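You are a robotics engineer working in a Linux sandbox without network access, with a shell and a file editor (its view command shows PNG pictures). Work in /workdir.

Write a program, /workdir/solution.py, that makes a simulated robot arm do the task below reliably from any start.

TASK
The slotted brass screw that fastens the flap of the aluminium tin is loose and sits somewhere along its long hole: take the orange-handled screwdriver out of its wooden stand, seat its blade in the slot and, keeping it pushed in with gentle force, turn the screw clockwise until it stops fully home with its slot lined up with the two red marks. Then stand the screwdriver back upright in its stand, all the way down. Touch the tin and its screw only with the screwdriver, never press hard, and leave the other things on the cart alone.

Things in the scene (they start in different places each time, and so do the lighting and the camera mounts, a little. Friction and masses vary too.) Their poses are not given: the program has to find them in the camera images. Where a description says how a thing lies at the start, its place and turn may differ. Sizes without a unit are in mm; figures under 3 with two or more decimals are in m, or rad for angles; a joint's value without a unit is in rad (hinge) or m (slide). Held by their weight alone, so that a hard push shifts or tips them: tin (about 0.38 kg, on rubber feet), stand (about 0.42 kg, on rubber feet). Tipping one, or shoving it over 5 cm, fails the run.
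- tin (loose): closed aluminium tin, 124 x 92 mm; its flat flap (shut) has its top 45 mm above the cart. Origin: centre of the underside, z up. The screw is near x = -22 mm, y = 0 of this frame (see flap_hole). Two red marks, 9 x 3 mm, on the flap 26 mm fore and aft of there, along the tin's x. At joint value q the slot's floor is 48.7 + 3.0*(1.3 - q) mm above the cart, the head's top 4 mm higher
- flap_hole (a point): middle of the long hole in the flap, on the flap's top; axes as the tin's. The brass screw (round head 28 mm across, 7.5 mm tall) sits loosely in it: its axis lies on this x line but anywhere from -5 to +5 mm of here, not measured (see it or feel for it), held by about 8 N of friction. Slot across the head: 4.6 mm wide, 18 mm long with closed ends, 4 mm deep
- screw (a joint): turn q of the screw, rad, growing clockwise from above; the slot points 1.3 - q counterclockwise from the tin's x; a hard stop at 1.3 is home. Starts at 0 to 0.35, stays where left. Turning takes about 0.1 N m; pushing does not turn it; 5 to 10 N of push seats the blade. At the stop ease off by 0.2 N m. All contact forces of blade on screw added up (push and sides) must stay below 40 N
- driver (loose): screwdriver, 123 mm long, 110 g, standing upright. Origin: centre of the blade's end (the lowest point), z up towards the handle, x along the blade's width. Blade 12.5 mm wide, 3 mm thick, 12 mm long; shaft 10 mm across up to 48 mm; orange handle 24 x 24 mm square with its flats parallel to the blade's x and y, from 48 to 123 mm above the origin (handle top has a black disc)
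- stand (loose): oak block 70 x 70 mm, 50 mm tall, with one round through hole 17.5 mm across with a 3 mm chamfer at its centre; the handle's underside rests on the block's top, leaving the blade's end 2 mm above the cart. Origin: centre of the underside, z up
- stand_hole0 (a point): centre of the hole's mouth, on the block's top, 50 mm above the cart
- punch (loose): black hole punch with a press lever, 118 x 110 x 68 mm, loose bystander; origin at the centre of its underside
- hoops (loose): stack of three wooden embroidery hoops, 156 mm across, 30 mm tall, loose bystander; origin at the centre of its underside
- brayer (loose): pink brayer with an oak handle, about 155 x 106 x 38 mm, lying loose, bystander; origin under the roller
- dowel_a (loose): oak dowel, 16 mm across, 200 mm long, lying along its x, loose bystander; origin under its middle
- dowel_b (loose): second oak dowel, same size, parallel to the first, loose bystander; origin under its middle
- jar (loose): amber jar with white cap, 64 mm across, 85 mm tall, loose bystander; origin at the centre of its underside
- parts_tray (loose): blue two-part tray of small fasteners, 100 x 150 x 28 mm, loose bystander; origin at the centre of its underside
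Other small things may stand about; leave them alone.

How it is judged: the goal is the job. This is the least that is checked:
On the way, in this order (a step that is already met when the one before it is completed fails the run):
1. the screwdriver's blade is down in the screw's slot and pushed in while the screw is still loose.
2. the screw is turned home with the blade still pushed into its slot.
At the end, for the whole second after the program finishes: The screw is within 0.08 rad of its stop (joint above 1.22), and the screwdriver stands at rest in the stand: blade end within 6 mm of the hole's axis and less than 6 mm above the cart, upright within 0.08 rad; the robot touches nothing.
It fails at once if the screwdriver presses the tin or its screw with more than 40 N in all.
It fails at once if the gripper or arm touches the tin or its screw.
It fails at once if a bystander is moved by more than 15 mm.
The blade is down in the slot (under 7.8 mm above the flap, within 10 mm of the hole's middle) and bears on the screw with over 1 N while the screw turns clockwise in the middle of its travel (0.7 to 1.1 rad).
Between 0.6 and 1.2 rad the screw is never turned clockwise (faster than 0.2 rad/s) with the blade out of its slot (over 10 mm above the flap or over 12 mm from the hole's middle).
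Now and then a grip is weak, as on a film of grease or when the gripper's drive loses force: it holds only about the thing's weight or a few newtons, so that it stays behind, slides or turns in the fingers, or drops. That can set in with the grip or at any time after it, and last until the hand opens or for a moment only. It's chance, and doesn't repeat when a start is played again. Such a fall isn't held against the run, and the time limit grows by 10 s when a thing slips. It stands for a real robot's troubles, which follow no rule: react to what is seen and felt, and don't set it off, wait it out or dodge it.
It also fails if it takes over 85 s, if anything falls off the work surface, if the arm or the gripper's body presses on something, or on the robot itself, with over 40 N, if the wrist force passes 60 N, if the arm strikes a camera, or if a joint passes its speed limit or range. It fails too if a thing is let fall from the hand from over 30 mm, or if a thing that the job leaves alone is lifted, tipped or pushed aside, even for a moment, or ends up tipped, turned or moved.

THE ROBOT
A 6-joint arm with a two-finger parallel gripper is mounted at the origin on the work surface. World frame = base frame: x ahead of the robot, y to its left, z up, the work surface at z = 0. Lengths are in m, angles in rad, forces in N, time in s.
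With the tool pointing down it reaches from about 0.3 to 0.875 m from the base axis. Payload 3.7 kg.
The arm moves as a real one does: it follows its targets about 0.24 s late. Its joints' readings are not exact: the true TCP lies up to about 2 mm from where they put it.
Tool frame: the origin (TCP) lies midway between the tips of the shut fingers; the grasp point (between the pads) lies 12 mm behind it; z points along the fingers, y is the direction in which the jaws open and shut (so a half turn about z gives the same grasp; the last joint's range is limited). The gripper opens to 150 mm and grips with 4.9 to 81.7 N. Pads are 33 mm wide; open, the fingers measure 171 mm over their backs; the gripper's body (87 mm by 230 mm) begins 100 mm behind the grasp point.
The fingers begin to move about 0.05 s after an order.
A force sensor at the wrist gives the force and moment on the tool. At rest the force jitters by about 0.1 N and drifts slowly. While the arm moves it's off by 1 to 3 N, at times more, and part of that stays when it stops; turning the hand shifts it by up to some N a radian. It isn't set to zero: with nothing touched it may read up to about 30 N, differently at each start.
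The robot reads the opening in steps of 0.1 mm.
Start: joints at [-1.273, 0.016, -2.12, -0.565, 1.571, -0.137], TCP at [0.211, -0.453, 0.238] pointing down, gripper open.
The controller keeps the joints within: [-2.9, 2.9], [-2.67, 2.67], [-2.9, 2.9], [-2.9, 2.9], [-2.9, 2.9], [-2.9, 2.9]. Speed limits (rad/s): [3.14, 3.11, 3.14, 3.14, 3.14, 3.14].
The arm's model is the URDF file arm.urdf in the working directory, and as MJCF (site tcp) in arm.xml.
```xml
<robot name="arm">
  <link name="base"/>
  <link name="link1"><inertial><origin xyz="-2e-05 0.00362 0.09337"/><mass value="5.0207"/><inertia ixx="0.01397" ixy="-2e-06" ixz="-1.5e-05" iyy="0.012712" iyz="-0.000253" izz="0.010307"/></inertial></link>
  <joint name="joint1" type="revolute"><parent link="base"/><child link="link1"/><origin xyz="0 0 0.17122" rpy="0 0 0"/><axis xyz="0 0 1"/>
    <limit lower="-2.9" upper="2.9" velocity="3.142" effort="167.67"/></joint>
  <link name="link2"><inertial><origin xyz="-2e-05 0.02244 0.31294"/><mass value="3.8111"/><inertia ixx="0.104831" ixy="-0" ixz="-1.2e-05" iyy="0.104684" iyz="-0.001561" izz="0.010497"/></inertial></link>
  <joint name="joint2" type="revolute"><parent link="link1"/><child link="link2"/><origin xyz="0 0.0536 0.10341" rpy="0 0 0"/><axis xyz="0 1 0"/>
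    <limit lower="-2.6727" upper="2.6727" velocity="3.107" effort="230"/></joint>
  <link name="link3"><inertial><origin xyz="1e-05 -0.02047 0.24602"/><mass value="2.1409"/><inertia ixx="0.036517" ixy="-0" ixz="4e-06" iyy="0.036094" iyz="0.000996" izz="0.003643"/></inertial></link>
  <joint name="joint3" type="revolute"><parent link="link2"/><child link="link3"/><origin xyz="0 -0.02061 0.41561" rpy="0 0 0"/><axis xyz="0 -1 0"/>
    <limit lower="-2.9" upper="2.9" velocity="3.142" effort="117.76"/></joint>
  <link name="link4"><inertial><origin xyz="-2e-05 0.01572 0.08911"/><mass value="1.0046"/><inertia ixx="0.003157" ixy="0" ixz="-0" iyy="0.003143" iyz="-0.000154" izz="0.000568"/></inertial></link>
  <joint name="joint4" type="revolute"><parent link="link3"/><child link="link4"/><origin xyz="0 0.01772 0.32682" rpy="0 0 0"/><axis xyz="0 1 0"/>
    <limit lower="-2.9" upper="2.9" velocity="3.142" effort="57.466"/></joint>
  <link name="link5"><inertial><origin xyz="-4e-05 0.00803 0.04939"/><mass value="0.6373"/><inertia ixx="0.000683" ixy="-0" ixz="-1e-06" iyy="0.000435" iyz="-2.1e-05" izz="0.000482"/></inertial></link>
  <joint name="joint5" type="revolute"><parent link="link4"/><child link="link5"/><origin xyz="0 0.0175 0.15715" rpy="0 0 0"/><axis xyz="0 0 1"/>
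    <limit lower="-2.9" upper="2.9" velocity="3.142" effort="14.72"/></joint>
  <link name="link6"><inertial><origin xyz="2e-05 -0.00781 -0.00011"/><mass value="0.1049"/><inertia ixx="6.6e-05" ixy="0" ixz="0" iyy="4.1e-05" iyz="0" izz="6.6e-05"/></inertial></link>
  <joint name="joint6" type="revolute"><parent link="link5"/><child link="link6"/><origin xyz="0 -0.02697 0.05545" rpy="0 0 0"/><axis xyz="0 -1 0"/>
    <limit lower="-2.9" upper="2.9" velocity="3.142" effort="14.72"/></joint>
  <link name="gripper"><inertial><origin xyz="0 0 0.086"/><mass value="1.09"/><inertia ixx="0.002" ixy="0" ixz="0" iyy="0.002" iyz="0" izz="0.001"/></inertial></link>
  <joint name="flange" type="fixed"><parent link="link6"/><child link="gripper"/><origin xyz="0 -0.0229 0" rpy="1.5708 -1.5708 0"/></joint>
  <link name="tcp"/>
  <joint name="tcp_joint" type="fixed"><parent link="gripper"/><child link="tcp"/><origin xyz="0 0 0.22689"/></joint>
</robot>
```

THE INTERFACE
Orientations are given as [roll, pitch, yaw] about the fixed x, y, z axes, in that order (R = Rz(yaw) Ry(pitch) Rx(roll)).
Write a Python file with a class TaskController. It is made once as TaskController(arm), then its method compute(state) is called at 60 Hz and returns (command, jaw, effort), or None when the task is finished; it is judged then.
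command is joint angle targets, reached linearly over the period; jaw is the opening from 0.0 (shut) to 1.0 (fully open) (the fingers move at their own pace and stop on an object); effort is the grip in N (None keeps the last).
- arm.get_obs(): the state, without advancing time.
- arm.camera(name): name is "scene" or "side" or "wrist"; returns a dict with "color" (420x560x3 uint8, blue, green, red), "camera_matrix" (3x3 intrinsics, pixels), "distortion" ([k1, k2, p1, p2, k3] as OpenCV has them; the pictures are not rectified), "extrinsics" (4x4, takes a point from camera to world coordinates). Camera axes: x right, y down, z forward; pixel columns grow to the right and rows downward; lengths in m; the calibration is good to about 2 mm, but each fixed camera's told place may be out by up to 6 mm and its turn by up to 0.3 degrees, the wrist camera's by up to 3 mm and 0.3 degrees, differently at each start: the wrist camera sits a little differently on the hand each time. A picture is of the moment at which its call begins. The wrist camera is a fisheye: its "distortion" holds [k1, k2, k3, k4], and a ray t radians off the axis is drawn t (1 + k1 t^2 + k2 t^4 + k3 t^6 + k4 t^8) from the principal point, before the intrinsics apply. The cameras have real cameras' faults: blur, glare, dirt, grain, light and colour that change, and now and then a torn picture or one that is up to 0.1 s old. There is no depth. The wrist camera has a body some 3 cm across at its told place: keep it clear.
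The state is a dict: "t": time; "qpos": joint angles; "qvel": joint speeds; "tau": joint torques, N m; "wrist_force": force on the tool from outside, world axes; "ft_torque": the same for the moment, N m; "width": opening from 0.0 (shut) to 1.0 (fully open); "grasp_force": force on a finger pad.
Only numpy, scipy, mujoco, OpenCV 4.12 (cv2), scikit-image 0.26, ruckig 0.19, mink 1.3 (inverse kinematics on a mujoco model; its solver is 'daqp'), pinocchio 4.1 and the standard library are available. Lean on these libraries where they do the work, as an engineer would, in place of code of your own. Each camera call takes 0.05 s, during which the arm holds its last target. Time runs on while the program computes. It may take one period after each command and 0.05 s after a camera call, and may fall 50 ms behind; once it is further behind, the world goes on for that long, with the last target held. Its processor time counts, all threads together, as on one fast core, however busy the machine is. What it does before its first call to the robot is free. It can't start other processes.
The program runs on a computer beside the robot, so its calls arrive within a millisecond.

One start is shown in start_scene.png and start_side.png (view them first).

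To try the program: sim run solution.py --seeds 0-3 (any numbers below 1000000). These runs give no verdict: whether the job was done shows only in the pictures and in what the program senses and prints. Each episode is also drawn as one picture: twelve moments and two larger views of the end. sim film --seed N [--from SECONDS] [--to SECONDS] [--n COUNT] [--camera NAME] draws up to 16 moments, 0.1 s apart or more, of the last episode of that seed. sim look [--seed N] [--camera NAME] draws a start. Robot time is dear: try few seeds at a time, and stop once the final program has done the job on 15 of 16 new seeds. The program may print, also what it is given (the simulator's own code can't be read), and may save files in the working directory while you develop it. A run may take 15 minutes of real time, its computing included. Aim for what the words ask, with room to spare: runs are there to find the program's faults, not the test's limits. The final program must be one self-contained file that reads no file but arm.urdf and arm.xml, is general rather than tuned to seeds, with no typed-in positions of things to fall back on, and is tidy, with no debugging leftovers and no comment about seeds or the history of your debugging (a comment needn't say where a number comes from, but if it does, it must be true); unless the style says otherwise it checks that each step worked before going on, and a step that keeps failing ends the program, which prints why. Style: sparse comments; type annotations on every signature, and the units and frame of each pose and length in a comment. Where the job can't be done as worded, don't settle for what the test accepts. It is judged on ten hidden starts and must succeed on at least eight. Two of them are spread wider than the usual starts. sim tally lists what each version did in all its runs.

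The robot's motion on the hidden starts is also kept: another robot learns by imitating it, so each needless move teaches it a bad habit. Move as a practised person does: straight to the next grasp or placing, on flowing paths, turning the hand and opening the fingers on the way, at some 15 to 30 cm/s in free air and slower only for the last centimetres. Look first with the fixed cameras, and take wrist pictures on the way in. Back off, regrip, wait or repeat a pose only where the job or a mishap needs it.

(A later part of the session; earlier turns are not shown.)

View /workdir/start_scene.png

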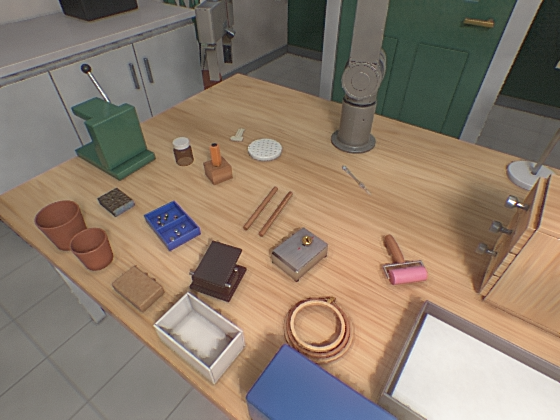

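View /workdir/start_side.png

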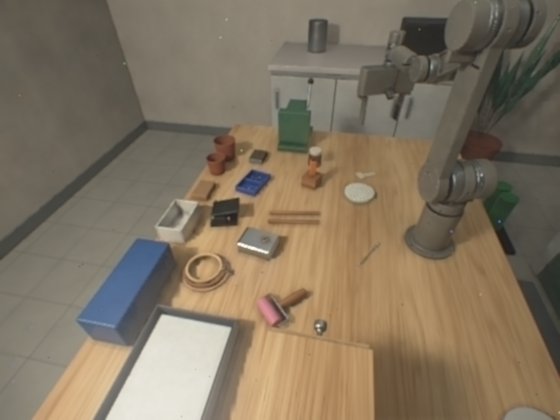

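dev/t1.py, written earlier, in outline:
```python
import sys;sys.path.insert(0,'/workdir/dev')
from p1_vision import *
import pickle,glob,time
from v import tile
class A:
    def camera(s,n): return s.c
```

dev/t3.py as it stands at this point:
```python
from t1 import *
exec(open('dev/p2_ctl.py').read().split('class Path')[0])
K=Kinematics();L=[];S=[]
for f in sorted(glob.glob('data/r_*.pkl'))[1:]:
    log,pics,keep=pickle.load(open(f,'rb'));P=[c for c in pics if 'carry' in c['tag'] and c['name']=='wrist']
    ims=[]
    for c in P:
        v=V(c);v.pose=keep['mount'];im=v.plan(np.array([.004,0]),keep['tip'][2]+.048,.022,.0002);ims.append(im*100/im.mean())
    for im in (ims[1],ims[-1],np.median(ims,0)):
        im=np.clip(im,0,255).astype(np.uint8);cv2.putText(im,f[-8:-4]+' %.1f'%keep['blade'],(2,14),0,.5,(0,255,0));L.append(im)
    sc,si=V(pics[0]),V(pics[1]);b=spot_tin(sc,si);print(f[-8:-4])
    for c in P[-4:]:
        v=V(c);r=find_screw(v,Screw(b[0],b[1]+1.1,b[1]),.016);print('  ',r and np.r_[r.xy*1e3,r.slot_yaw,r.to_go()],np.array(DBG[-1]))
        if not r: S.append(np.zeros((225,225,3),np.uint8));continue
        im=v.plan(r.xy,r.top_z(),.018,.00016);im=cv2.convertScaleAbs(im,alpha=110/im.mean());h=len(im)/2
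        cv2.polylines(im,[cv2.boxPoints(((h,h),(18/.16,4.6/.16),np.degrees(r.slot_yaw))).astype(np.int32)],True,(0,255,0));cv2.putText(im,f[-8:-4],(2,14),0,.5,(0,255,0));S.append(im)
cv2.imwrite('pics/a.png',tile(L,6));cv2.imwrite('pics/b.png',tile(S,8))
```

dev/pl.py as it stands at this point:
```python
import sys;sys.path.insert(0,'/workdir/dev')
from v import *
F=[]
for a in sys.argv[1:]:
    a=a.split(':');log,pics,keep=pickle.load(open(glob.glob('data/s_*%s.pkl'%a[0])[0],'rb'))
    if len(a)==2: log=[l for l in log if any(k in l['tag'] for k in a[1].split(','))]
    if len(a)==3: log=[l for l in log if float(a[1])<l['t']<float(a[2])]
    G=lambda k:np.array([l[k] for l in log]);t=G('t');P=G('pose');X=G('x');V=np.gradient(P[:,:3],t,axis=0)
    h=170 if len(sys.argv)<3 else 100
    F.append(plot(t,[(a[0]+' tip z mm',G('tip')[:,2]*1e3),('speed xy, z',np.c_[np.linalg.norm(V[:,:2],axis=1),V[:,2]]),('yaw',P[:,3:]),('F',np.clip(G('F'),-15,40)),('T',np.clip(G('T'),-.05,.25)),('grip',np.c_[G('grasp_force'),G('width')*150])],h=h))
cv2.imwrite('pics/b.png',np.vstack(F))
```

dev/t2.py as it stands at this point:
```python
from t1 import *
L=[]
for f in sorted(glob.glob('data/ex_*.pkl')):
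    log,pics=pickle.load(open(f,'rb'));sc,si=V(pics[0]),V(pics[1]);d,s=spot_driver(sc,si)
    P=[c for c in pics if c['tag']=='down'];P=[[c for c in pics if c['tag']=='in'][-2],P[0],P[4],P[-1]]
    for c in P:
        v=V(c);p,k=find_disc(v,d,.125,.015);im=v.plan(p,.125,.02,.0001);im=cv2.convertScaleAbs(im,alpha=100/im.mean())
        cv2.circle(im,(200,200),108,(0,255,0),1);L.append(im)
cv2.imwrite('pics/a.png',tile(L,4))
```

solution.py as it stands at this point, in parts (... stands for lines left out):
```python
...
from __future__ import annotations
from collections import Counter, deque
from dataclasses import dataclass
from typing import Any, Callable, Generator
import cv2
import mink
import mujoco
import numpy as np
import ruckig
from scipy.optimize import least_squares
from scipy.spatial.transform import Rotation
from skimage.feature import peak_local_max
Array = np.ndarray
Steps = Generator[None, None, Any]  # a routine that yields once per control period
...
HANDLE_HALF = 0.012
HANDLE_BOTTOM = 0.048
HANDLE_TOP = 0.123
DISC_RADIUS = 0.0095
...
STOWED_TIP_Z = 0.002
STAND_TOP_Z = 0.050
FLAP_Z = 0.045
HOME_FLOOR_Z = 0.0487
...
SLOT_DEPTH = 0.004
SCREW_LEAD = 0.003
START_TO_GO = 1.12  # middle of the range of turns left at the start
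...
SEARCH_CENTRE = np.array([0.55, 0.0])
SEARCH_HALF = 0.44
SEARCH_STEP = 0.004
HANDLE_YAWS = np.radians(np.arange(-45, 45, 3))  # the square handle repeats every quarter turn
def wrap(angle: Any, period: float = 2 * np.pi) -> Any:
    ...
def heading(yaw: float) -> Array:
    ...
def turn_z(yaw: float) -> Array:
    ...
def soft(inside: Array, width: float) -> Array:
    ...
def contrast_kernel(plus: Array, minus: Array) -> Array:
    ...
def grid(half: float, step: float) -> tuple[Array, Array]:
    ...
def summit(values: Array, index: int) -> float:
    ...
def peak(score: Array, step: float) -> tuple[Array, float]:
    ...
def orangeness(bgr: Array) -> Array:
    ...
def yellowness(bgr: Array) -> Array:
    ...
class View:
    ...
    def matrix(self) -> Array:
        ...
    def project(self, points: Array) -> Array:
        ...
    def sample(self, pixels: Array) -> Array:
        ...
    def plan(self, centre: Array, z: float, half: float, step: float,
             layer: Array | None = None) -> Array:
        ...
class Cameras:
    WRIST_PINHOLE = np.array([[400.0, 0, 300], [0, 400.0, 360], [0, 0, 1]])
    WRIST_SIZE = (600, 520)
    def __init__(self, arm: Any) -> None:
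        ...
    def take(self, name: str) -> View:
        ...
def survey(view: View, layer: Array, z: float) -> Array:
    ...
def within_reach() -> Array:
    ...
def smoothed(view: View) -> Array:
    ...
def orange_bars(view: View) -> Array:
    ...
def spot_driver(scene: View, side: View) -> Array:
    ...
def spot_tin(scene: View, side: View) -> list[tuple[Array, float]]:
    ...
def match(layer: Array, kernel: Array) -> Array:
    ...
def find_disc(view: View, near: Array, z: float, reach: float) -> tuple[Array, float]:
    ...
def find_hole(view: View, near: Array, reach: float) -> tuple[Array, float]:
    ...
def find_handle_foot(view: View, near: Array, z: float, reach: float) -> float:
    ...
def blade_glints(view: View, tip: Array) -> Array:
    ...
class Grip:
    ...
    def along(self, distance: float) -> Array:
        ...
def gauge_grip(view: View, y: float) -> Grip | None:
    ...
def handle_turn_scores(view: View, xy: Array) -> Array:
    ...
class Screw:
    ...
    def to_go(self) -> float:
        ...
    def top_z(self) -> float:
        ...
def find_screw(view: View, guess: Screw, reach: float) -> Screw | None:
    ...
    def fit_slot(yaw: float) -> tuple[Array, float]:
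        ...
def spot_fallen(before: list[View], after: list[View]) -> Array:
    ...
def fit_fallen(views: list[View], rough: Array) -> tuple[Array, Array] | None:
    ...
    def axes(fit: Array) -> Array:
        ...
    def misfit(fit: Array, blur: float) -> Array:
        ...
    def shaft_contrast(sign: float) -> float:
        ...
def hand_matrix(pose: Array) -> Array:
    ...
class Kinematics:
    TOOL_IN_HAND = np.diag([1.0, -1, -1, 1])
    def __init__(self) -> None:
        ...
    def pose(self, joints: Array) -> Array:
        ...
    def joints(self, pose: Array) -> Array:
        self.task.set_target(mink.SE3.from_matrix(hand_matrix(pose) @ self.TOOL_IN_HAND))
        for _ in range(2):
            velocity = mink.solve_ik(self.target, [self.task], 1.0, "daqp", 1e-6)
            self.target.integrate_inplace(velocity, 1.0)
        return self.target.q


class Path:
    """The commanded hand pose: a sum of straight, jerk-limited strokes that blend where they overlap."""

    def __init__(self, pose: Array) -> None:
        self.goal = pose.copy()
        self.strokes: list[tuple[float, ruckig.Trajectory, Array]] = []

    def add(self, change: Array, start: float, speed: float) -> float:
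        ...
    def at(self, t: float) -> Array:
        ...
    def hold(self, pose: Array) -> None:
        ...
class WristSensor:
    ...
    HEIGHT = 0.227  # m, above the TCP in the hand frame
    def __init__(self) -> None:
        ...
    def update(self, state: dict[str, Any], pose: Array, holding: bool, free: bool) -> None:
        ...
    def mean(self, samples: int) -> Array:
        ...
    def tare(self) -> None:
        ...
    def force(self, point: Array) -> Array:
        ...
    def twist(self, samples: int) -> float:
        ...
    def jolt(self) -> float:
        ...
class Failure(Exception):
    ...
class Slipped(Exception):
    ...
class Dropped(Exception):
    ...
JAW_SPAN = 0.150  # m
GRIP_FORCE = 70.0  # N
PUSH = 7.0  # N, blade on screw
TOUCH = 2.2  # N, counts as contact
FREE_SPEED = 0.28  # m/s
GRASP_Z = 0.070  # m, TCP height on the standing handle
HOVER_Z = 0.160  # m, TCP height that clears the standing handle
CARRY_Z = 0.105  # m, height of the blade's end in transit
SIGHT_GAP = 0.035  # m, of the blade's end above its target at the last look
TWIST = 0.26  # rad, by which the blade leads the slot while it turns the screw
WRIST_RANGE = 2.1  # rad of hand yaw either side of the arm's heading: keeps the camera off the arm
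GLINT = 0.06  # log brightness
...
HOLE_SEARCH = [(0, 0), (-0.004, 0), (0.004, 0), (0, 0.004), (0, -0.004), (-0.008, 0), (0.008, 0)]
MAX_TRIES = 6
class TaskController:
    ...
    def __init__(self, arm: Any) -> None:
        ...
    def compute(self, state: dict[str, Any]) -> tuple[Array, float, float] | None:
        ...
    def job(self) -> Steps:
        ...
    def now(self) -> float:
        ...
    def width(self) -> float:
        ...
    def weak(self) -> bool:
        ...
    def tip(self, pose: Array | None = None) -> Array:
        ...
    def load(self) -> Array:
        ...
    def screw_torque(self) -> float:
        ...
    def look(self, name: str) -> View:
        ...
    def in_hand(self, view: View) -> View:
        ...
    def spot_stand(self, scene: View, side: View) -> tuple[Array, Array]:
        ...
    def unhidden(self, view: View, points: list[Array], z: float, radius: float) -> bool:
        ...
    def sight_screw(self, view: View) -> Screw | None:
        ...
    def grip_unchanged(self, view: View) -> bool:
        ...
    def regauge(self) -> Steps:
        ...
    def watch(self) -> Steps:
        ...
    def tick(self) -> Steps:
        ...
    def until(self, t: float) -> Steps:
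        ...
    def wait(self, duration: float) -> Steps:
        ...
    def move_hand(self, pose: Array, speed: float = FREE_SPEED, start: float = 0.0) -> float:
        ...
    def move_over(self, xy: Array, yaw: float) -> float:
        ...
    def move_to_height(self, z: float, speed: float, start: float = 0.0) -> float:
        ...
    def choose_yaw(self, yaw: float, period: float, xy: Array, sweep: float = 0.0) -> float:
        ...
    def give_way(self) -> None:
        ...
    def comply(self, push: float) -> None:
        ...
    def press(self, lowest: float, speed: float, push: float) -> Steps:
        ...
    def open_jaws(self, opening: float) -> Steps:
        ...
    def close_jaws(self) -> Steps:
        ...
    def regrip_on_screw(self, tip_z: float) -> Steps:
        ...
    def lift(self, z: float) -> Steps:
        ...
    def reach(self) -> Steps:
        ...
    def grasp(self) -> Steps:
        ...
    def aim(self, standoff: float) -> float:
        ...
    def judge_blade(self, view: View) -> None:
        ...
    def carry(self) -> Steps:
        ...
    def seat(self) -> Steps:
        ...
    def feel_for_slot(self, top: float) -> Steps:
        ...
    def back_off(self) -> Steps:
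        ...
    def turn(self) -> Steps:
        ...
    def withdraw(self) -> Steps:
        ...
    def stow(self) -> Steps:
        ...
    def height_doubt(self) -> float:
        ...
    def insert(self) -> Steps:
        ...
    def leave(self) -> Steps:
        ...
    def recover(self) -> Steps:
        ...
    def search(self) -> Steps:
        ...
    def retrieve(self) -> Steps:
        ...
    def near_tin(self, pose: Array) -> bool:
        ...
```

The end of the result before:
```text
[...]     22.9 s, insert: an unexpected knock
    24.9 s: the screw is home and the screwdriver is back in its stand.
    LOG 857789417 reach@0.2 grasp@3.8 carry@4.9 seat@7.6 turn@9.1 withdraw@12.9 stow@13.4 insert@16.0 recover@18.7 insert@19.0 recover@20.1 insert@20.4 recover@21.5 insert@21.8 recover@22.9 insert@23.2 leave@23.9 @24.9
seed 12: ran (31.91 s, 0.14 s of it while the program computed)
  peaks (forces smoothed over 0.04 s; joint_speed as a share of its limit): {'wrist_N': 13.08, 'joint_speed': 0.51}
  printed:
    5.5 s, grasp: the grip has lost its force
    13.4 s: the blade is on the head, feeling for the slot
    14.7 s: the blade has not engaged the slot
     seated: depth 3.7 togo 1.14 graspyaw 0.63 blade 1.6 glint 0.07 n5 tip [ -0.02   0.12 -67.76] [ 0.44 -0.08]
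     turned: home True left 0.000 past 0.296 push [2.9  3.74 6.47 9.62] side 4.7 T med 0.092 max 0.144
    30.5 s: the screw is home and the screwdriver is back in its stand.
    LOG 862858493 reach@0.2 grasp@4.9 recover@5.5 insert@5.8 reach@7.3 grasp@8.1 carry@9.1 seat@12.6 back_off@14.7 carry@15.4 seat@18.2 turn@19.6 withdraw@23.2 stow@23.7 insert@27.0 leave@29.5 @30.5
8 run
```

```bash
cd /workdir; python3 dev/pl.py 1602:9:23 4902:9:16 9417:15:22; cat > dev/t9.py <<'E'
from t1 import *
exec(open('dev/p2_ctl.py').read().split('class Path')[0]);K=Kinematics();L=[]
for a in sys.argv[1:]:
    log,pics,keep=pickle.load(open(glob.glob('data/s_*%s.pkl'%a)[0],'rb'));P=[c for c in pics if 'carry' in c['tag'] and K.pose(c['q'])[2]>.128][:10];B=[]
    for c in P:
        v=V(c);v.pose=keep['mount'];d,k=find_disc(v,np.zeros(2),.055,.008);B.append(blade_glints(v,np.r_[d,-.068]))
        im=v.plan(d+[.0045,.0008],-.062,.012,.00015);im=cv2.convertScaleAbs(im,alpha=110/im.mean());cv2.rectangle(im,(69,69),(91,91),(0,255,0));L.append(im)
    print(a,np.array([b.max() for b in B]).round(2),np.array([np.median(B[:n+1],0).max() for n in range(len(B))]).round(2))
cv2.imwrite('pics/a.png',tile(L,10))
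E
python3 dev/t9.py 8493 1259 0873 7129 1602
```

View /workdir/pics/b.png

View /workdir/pics/a.png

```text
8493 [0.16 0.1  0.1  0.04 0.13 0.06 0.01 0.06 0.02 0.05] [0.16 0.11 0.08 0.04 0.06 0.04 0.03 0.02 0.02 0.02]
1259 [0.07 0.12 0.04 0.06 0.03 0.03 0.01 0.01 0.02 0.04] [0.07 0.09 0.07 0.03 0.03 0.03 0.03 0.01 0.01 0.01]
0873 [0.23 0.19 0.24 0.08 0.26 0.06 0.06 0.1  0.04 0.18] [0.23 0.19 0.19 0.18 0.19 0.18 0.18 0.14 0.1  0.12]
7129 [0.22 0.17 0.11 0.03 0.06 0.01 0.03 0.08 0.28 0.17] [0.22 0.18 0.17 0.05 0.05 0.   0.02 0.02 0.05 0.05]
1602 [0.21 0.16 0.12 0.14 0.08 0.05 0.1  0.09 0.15 0.1 ] [0.21 0.18 0.16 0.15 0.14 0.13 0.12 0.1  0.12 0.1 ]
```

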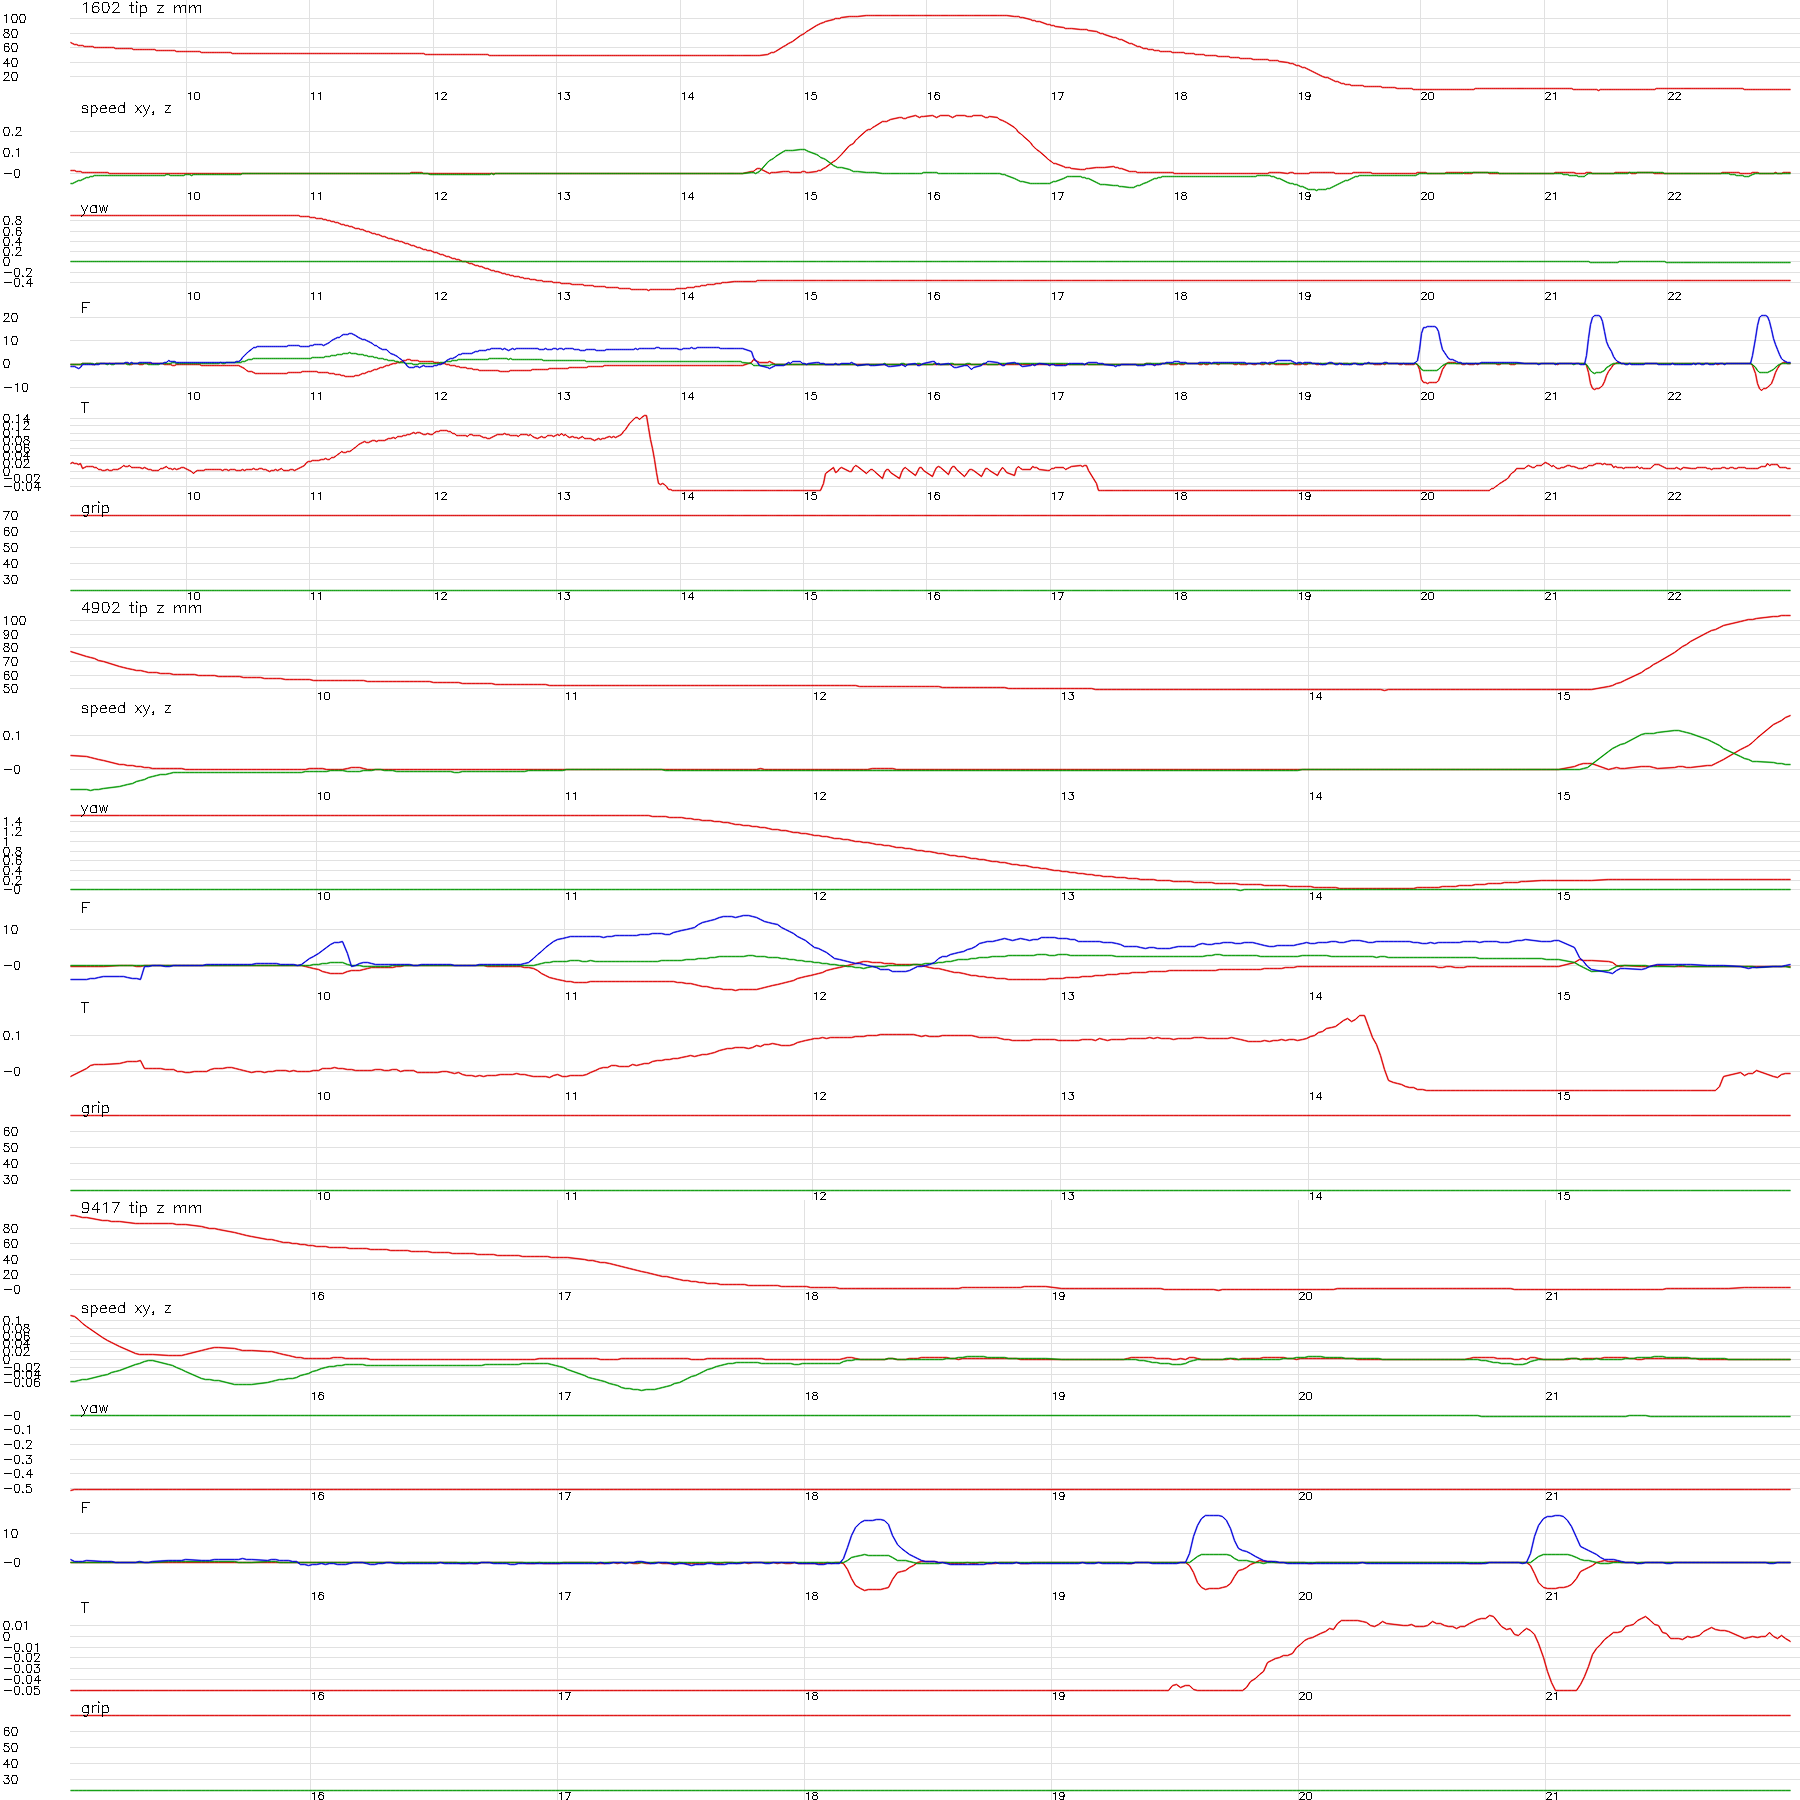

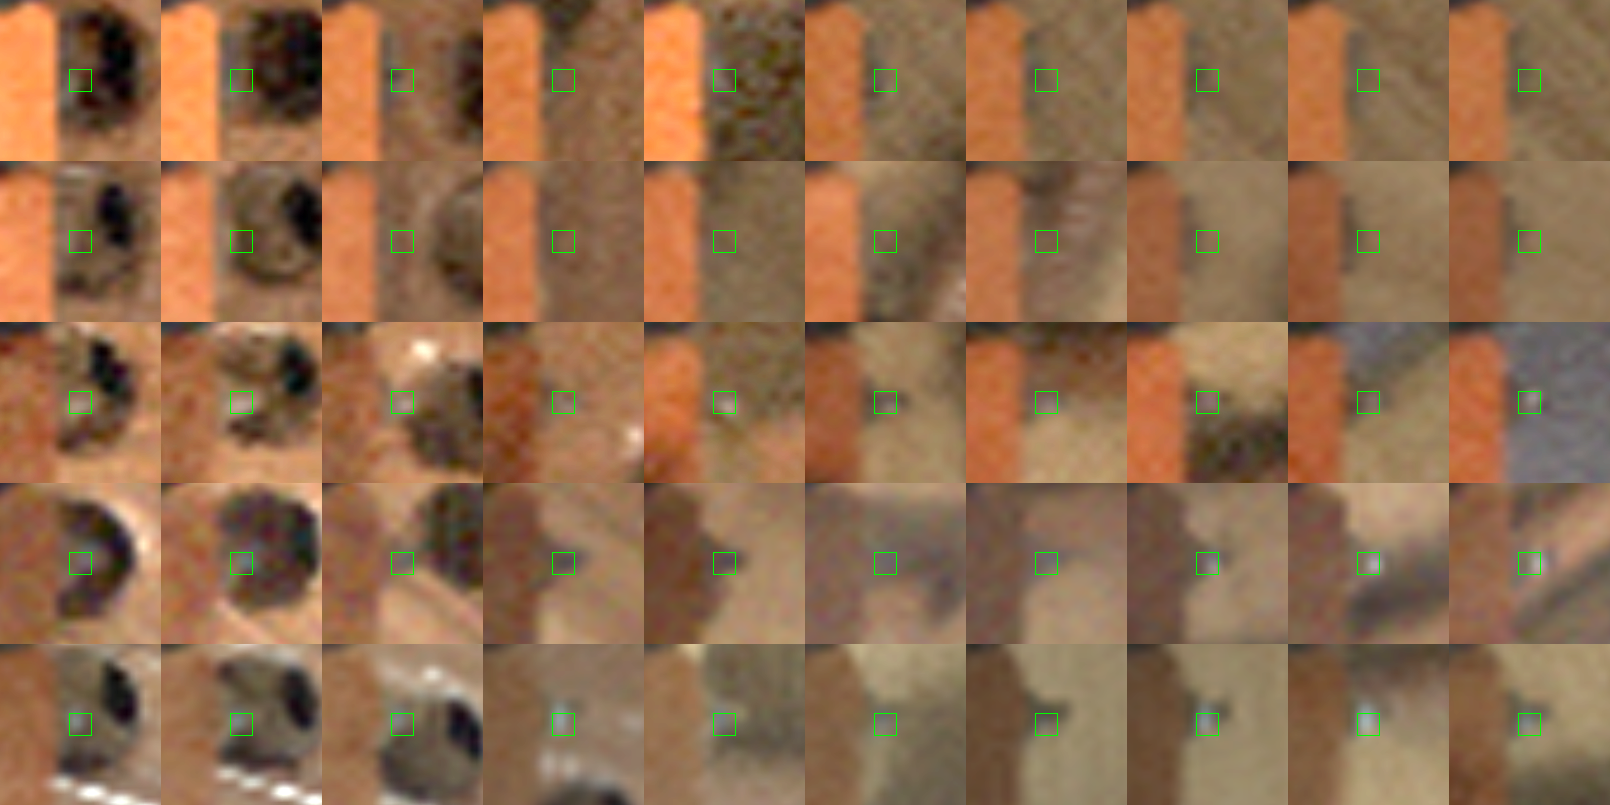

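```bash
cd /workdir; cat > dev/t10.py <<'E'
from t1 import *
exec(open('dev/p2_ctl.py').read().split('class Path')[0]);K=Kinematics()
cross={'4298','1317','7382','8493','1259'}
def feat(v,tip):
    p=np.log(v.plan(tip[:2]+[.0055,.0006],tip[2]+.006,.006,.0004)+8);p=cv2.GaussianBlur(p,(0,0),1.2)
    p=p-.5*p.mean(2,keepdims=True)
    c=p[12:19,12:19];a=c-p[5:12,12:19];b=c-p[19:26,12:19]
    d=(a*b).sum(2);return np.sign(d)*np.sqrt(abs(d))
for f in sorted(glob.glob('data/[rs]_*.pkl'))[1:]:
    log,pics,keep=pickle.load(open(f,'rb'));P=[c for c in pics if 'carry' in c['tag'] and c['name']=='wrist' and K.pose(c['q'])[2]>.128][:10];B=[];G=[]
    for c in P:
        v=V(c);v.pose=keep['mount'];d,k=find_disc(v,np.zeros(2),.055,.008);B.append(feat(v,np.r_[d,-.068]));G.append(blade_glints(v,np.r_[d,-.068]))
    B=np.array(B)
    print(f[-8:-4],'X' if f[-8:-4] in cross else ' ',np.array([np.median(B[:n],0).max() for n in(2,3,4,5,7,10)]).round(2),np.array([np.mean(np.clip(B[:n],-.1,.2),0).max() for n in(2,3,4,5,7,10)]).round(2),np.array([np.mean(G[:n],0).max() for n in(2,3,4,5,7,10)]).round(2))
E
python3 dev/t10.py
cat > dev/idk.py <<'E'
from t1 import *
from scipy import signal
exec(open('dev/p2_ctl.py').read().split('class Path')[0]);K=Kinematics();m=K.target.model;d=mujoco.MjData(m)
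for a in ['1602','4902','4709','9417']:
    log,pics,keep=pickle.load(open(glob.glob('data/s_*%s.pkl'%a)[0],'rb'));K.target.update(log[0]['qpos'])
    G=lambda k:np.array([l[k] for l in log]);t=G('t');q=G('qpos');c=np.array([K.joints(x) for x in G('x')]);tag=G('tag')
    g=[]
    for qq in q: d.qpos[:]=qq;mujoco.mj_forward(m,d);g.append(d.qfrc_bias.copy())
    tau=G('tau')-g;v=G('qvel');sel=np.array([k.startswith(('seat','turn')) for k in tag])&(t>t[np.array([k.startswith('seat') for k in tag])][0]+.6)
    tt=np.arange(t[0],t[-1],.002);out=[]
    for j in range(5):
      best=None
      for dl in np.arange(.04,.13,.01):
       for T in (.1,.12,.14,.15,.16):
        u=np.interp(tt-dl-1/60,t,c[:,j])-c[0,j];al=np.exp(-.002/T);y=np.interp(t,tt,signal.lfilter([1-al],[1,-al],u))+c[0,j];e=(y-q[:,j])[sel]
        A=np.c_[e,np.cumsum(e)/60,e*0+1];s=np.linalg.lstsq(A,tau[sel,j],rcond=None)[0];r=(A@s-tau[sel,j]).std()
        if best is None or r<best[0]:best=(r,dl,T,*s[:2],tau[sel,j].std())
      print(a,j,np.array(best).round(2))
E
python3 dev/idk.py
```

```text
8462   [0.4  0.24 0.2  0.22 0.22 0.18] [0.2  0.19 0.18 0.19 0.17 0.17] [0.23 0.18 0.16 0.16 0.16 0.16]
4298 X [0.05 0.13 0.11 0.09 0.05 0.05] [0.05 0.1  0.09 0.05 0.03 0.04] [-0.   -0.02 -0.01 -0.01 -0.01 -0.03]
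4534   [0.27 0.18 0.18 0.18 0.18 0.26] [0.19 0.19 0.17 0.16 0.16 0.17] [0.22 0.22 0.18 0.17 0.14 0.16]
0557   [0.38 0.29 0.25 0.29 0.23 0.18] [0.2  0.19 0.19 0.2  0.15 0.14] [0.3  0.21 0.16 0.15 0.12 0.13]
3874   [0.4  0.32 0.26 0.32 0.31 0.45] [0.2 0.2 0.2 0.2 0.2 0.2] [0.2  0.11 0.06 0.08 0.11 0.27]
7945   [0.28 0.27 0.22 0.27 0.24 0.17] [0.2  0.19 0.17 0.18 0.17 0.15] [0.19 0.15 0.15 0.12 0.1  0.07]
3398   [0.27 0.25 0.23 0.25 0.23 0.23] [0.2  0.19 0.19 0.19 0.19 0.18] [0.22 0.2  0.21 0.24 0.2  0.16]
1317 X [0.03 0.03 0.03 0.03 0.03 0.03] [0.03 0.04 0.03 0.03 0.03 0.02] [ 0.01  0.01  0.   -0.   -0.   -0.  ]
7382 X [0.06 0.04 0.03 0.03 0.03 0.02] [0.06 0.04 0.04 0.03 0.01 0.01] [ 0.01  0.    0.01  0.01 -0.    0.  ]
0873   [0.46 0.44 0.35 0.37 0.29 0.21] [0.2  0.2  0.2  0.2  0.19 0.16] [0.19 0.2  0.16 0.18 0.14 0.11]
4902   [0.62 0.57 0.5  0.42 0.39 0.28] [0.2 0.2 0.2 0.2 0.2 0.2] [0.46 0.39 0.36 0.33 0.24 0.15]
7129   [0.45 0.43 0.37 0.37 0.33 0.26] [0.2  0.2  0.2  0.2  0.19 0.19] [0.18 0.08 0.04 0.03 0.01 0.05]
1259 X [0.14 0.11 0.1  0.1  0.07 0.05] [0.14 0.09 0.09 0.08 0.05 0.04] [ 0.09  0.03 -0.01 -0.01 -0.02 -0.01]
1602   [0.34 0.29 0.27 0.24 0.24 0.24] [0.2  0.2  0.2  0.2  0.19 0.2 ] [0.18 0.16 0.15 0.13 0.08 0.08]
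4709   [0.69 0.67 0.57 0.48 0.43 0.33] [0.2 0.2 0.2 0.2 0.2 0.2] [0.48 0.46 0.41 0.39 0.31 0.26]
9417   [0.77 0.71 0.5  0.31 0.3  0.28] [0.2  0.2  0.2  0.19 0.2  0.19] [0.45 0.38 0.34 0.29 0.26 0.21]
8493 X [0.25 0.12 0.09 0.09 0.07 0.06] [0.16 0.13 0.11 0.09 0.08 0.07] [0.11 0.06 0.04 0.06 0.03 0.01]
1602 0 [   0.09    0.04    0.1  2409.39  308.33    0.29]
1602 1 [   0.62    0.08    0.16 3584.46  216.07    1.99]
1602 2 [   0.18    0.12    0.15 1343.19  463.04    0.78]
1602 3 [  0.08   0.04   0.16 383.62 551.24   0.53]
1602 4 [  0.02   0.12   0.16 214.41 116.76   0.08]
4902 0 [   0.17    0.04    0.1  1766.48  550.82    0.54]
4902 1 [   0.73    0.08    0.16 3451.89 -857.68    2.26]
4902 2 [   0.22    0.09    0.16 1742.46  694.62    0.65]
4902 3 [  0.16   0.08   0.16 858.41 215.67   0.5 ]
4902 4 [  0.1    0.12   0.16 209.   371.86   0.47]
4709 0 [   0.06    0.04    0.1  2326.81   42.62    1.28]
4709 1 [   0.47    0.09    0.16 5386.85 -316.34    1.57]
4709 2 [   0.1     0.11    0.16 1780.28 -115.93    1.26]
4709 3 [  0.03   0.08   0.15 829.76 -19.02   0.75]
4709 4 [  0.02   0.04   0.1  335.51  15.03   0.35]
9417 0 [   0.09    0.04    0.1  2817.67  493.42    0.34]
9417 1 [   0.33    0.09    0.16 4217.33  811.19    1.15]
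9417 2 [   0.09    0.12    0.16 1697.6   110.23    0.7 ]
9417 3 [  0.05   0.08   0.14 734.85 129.06   0.47]
9417 4 [  0.02   0.04   0.1  183.04  64.17   0.06]
```

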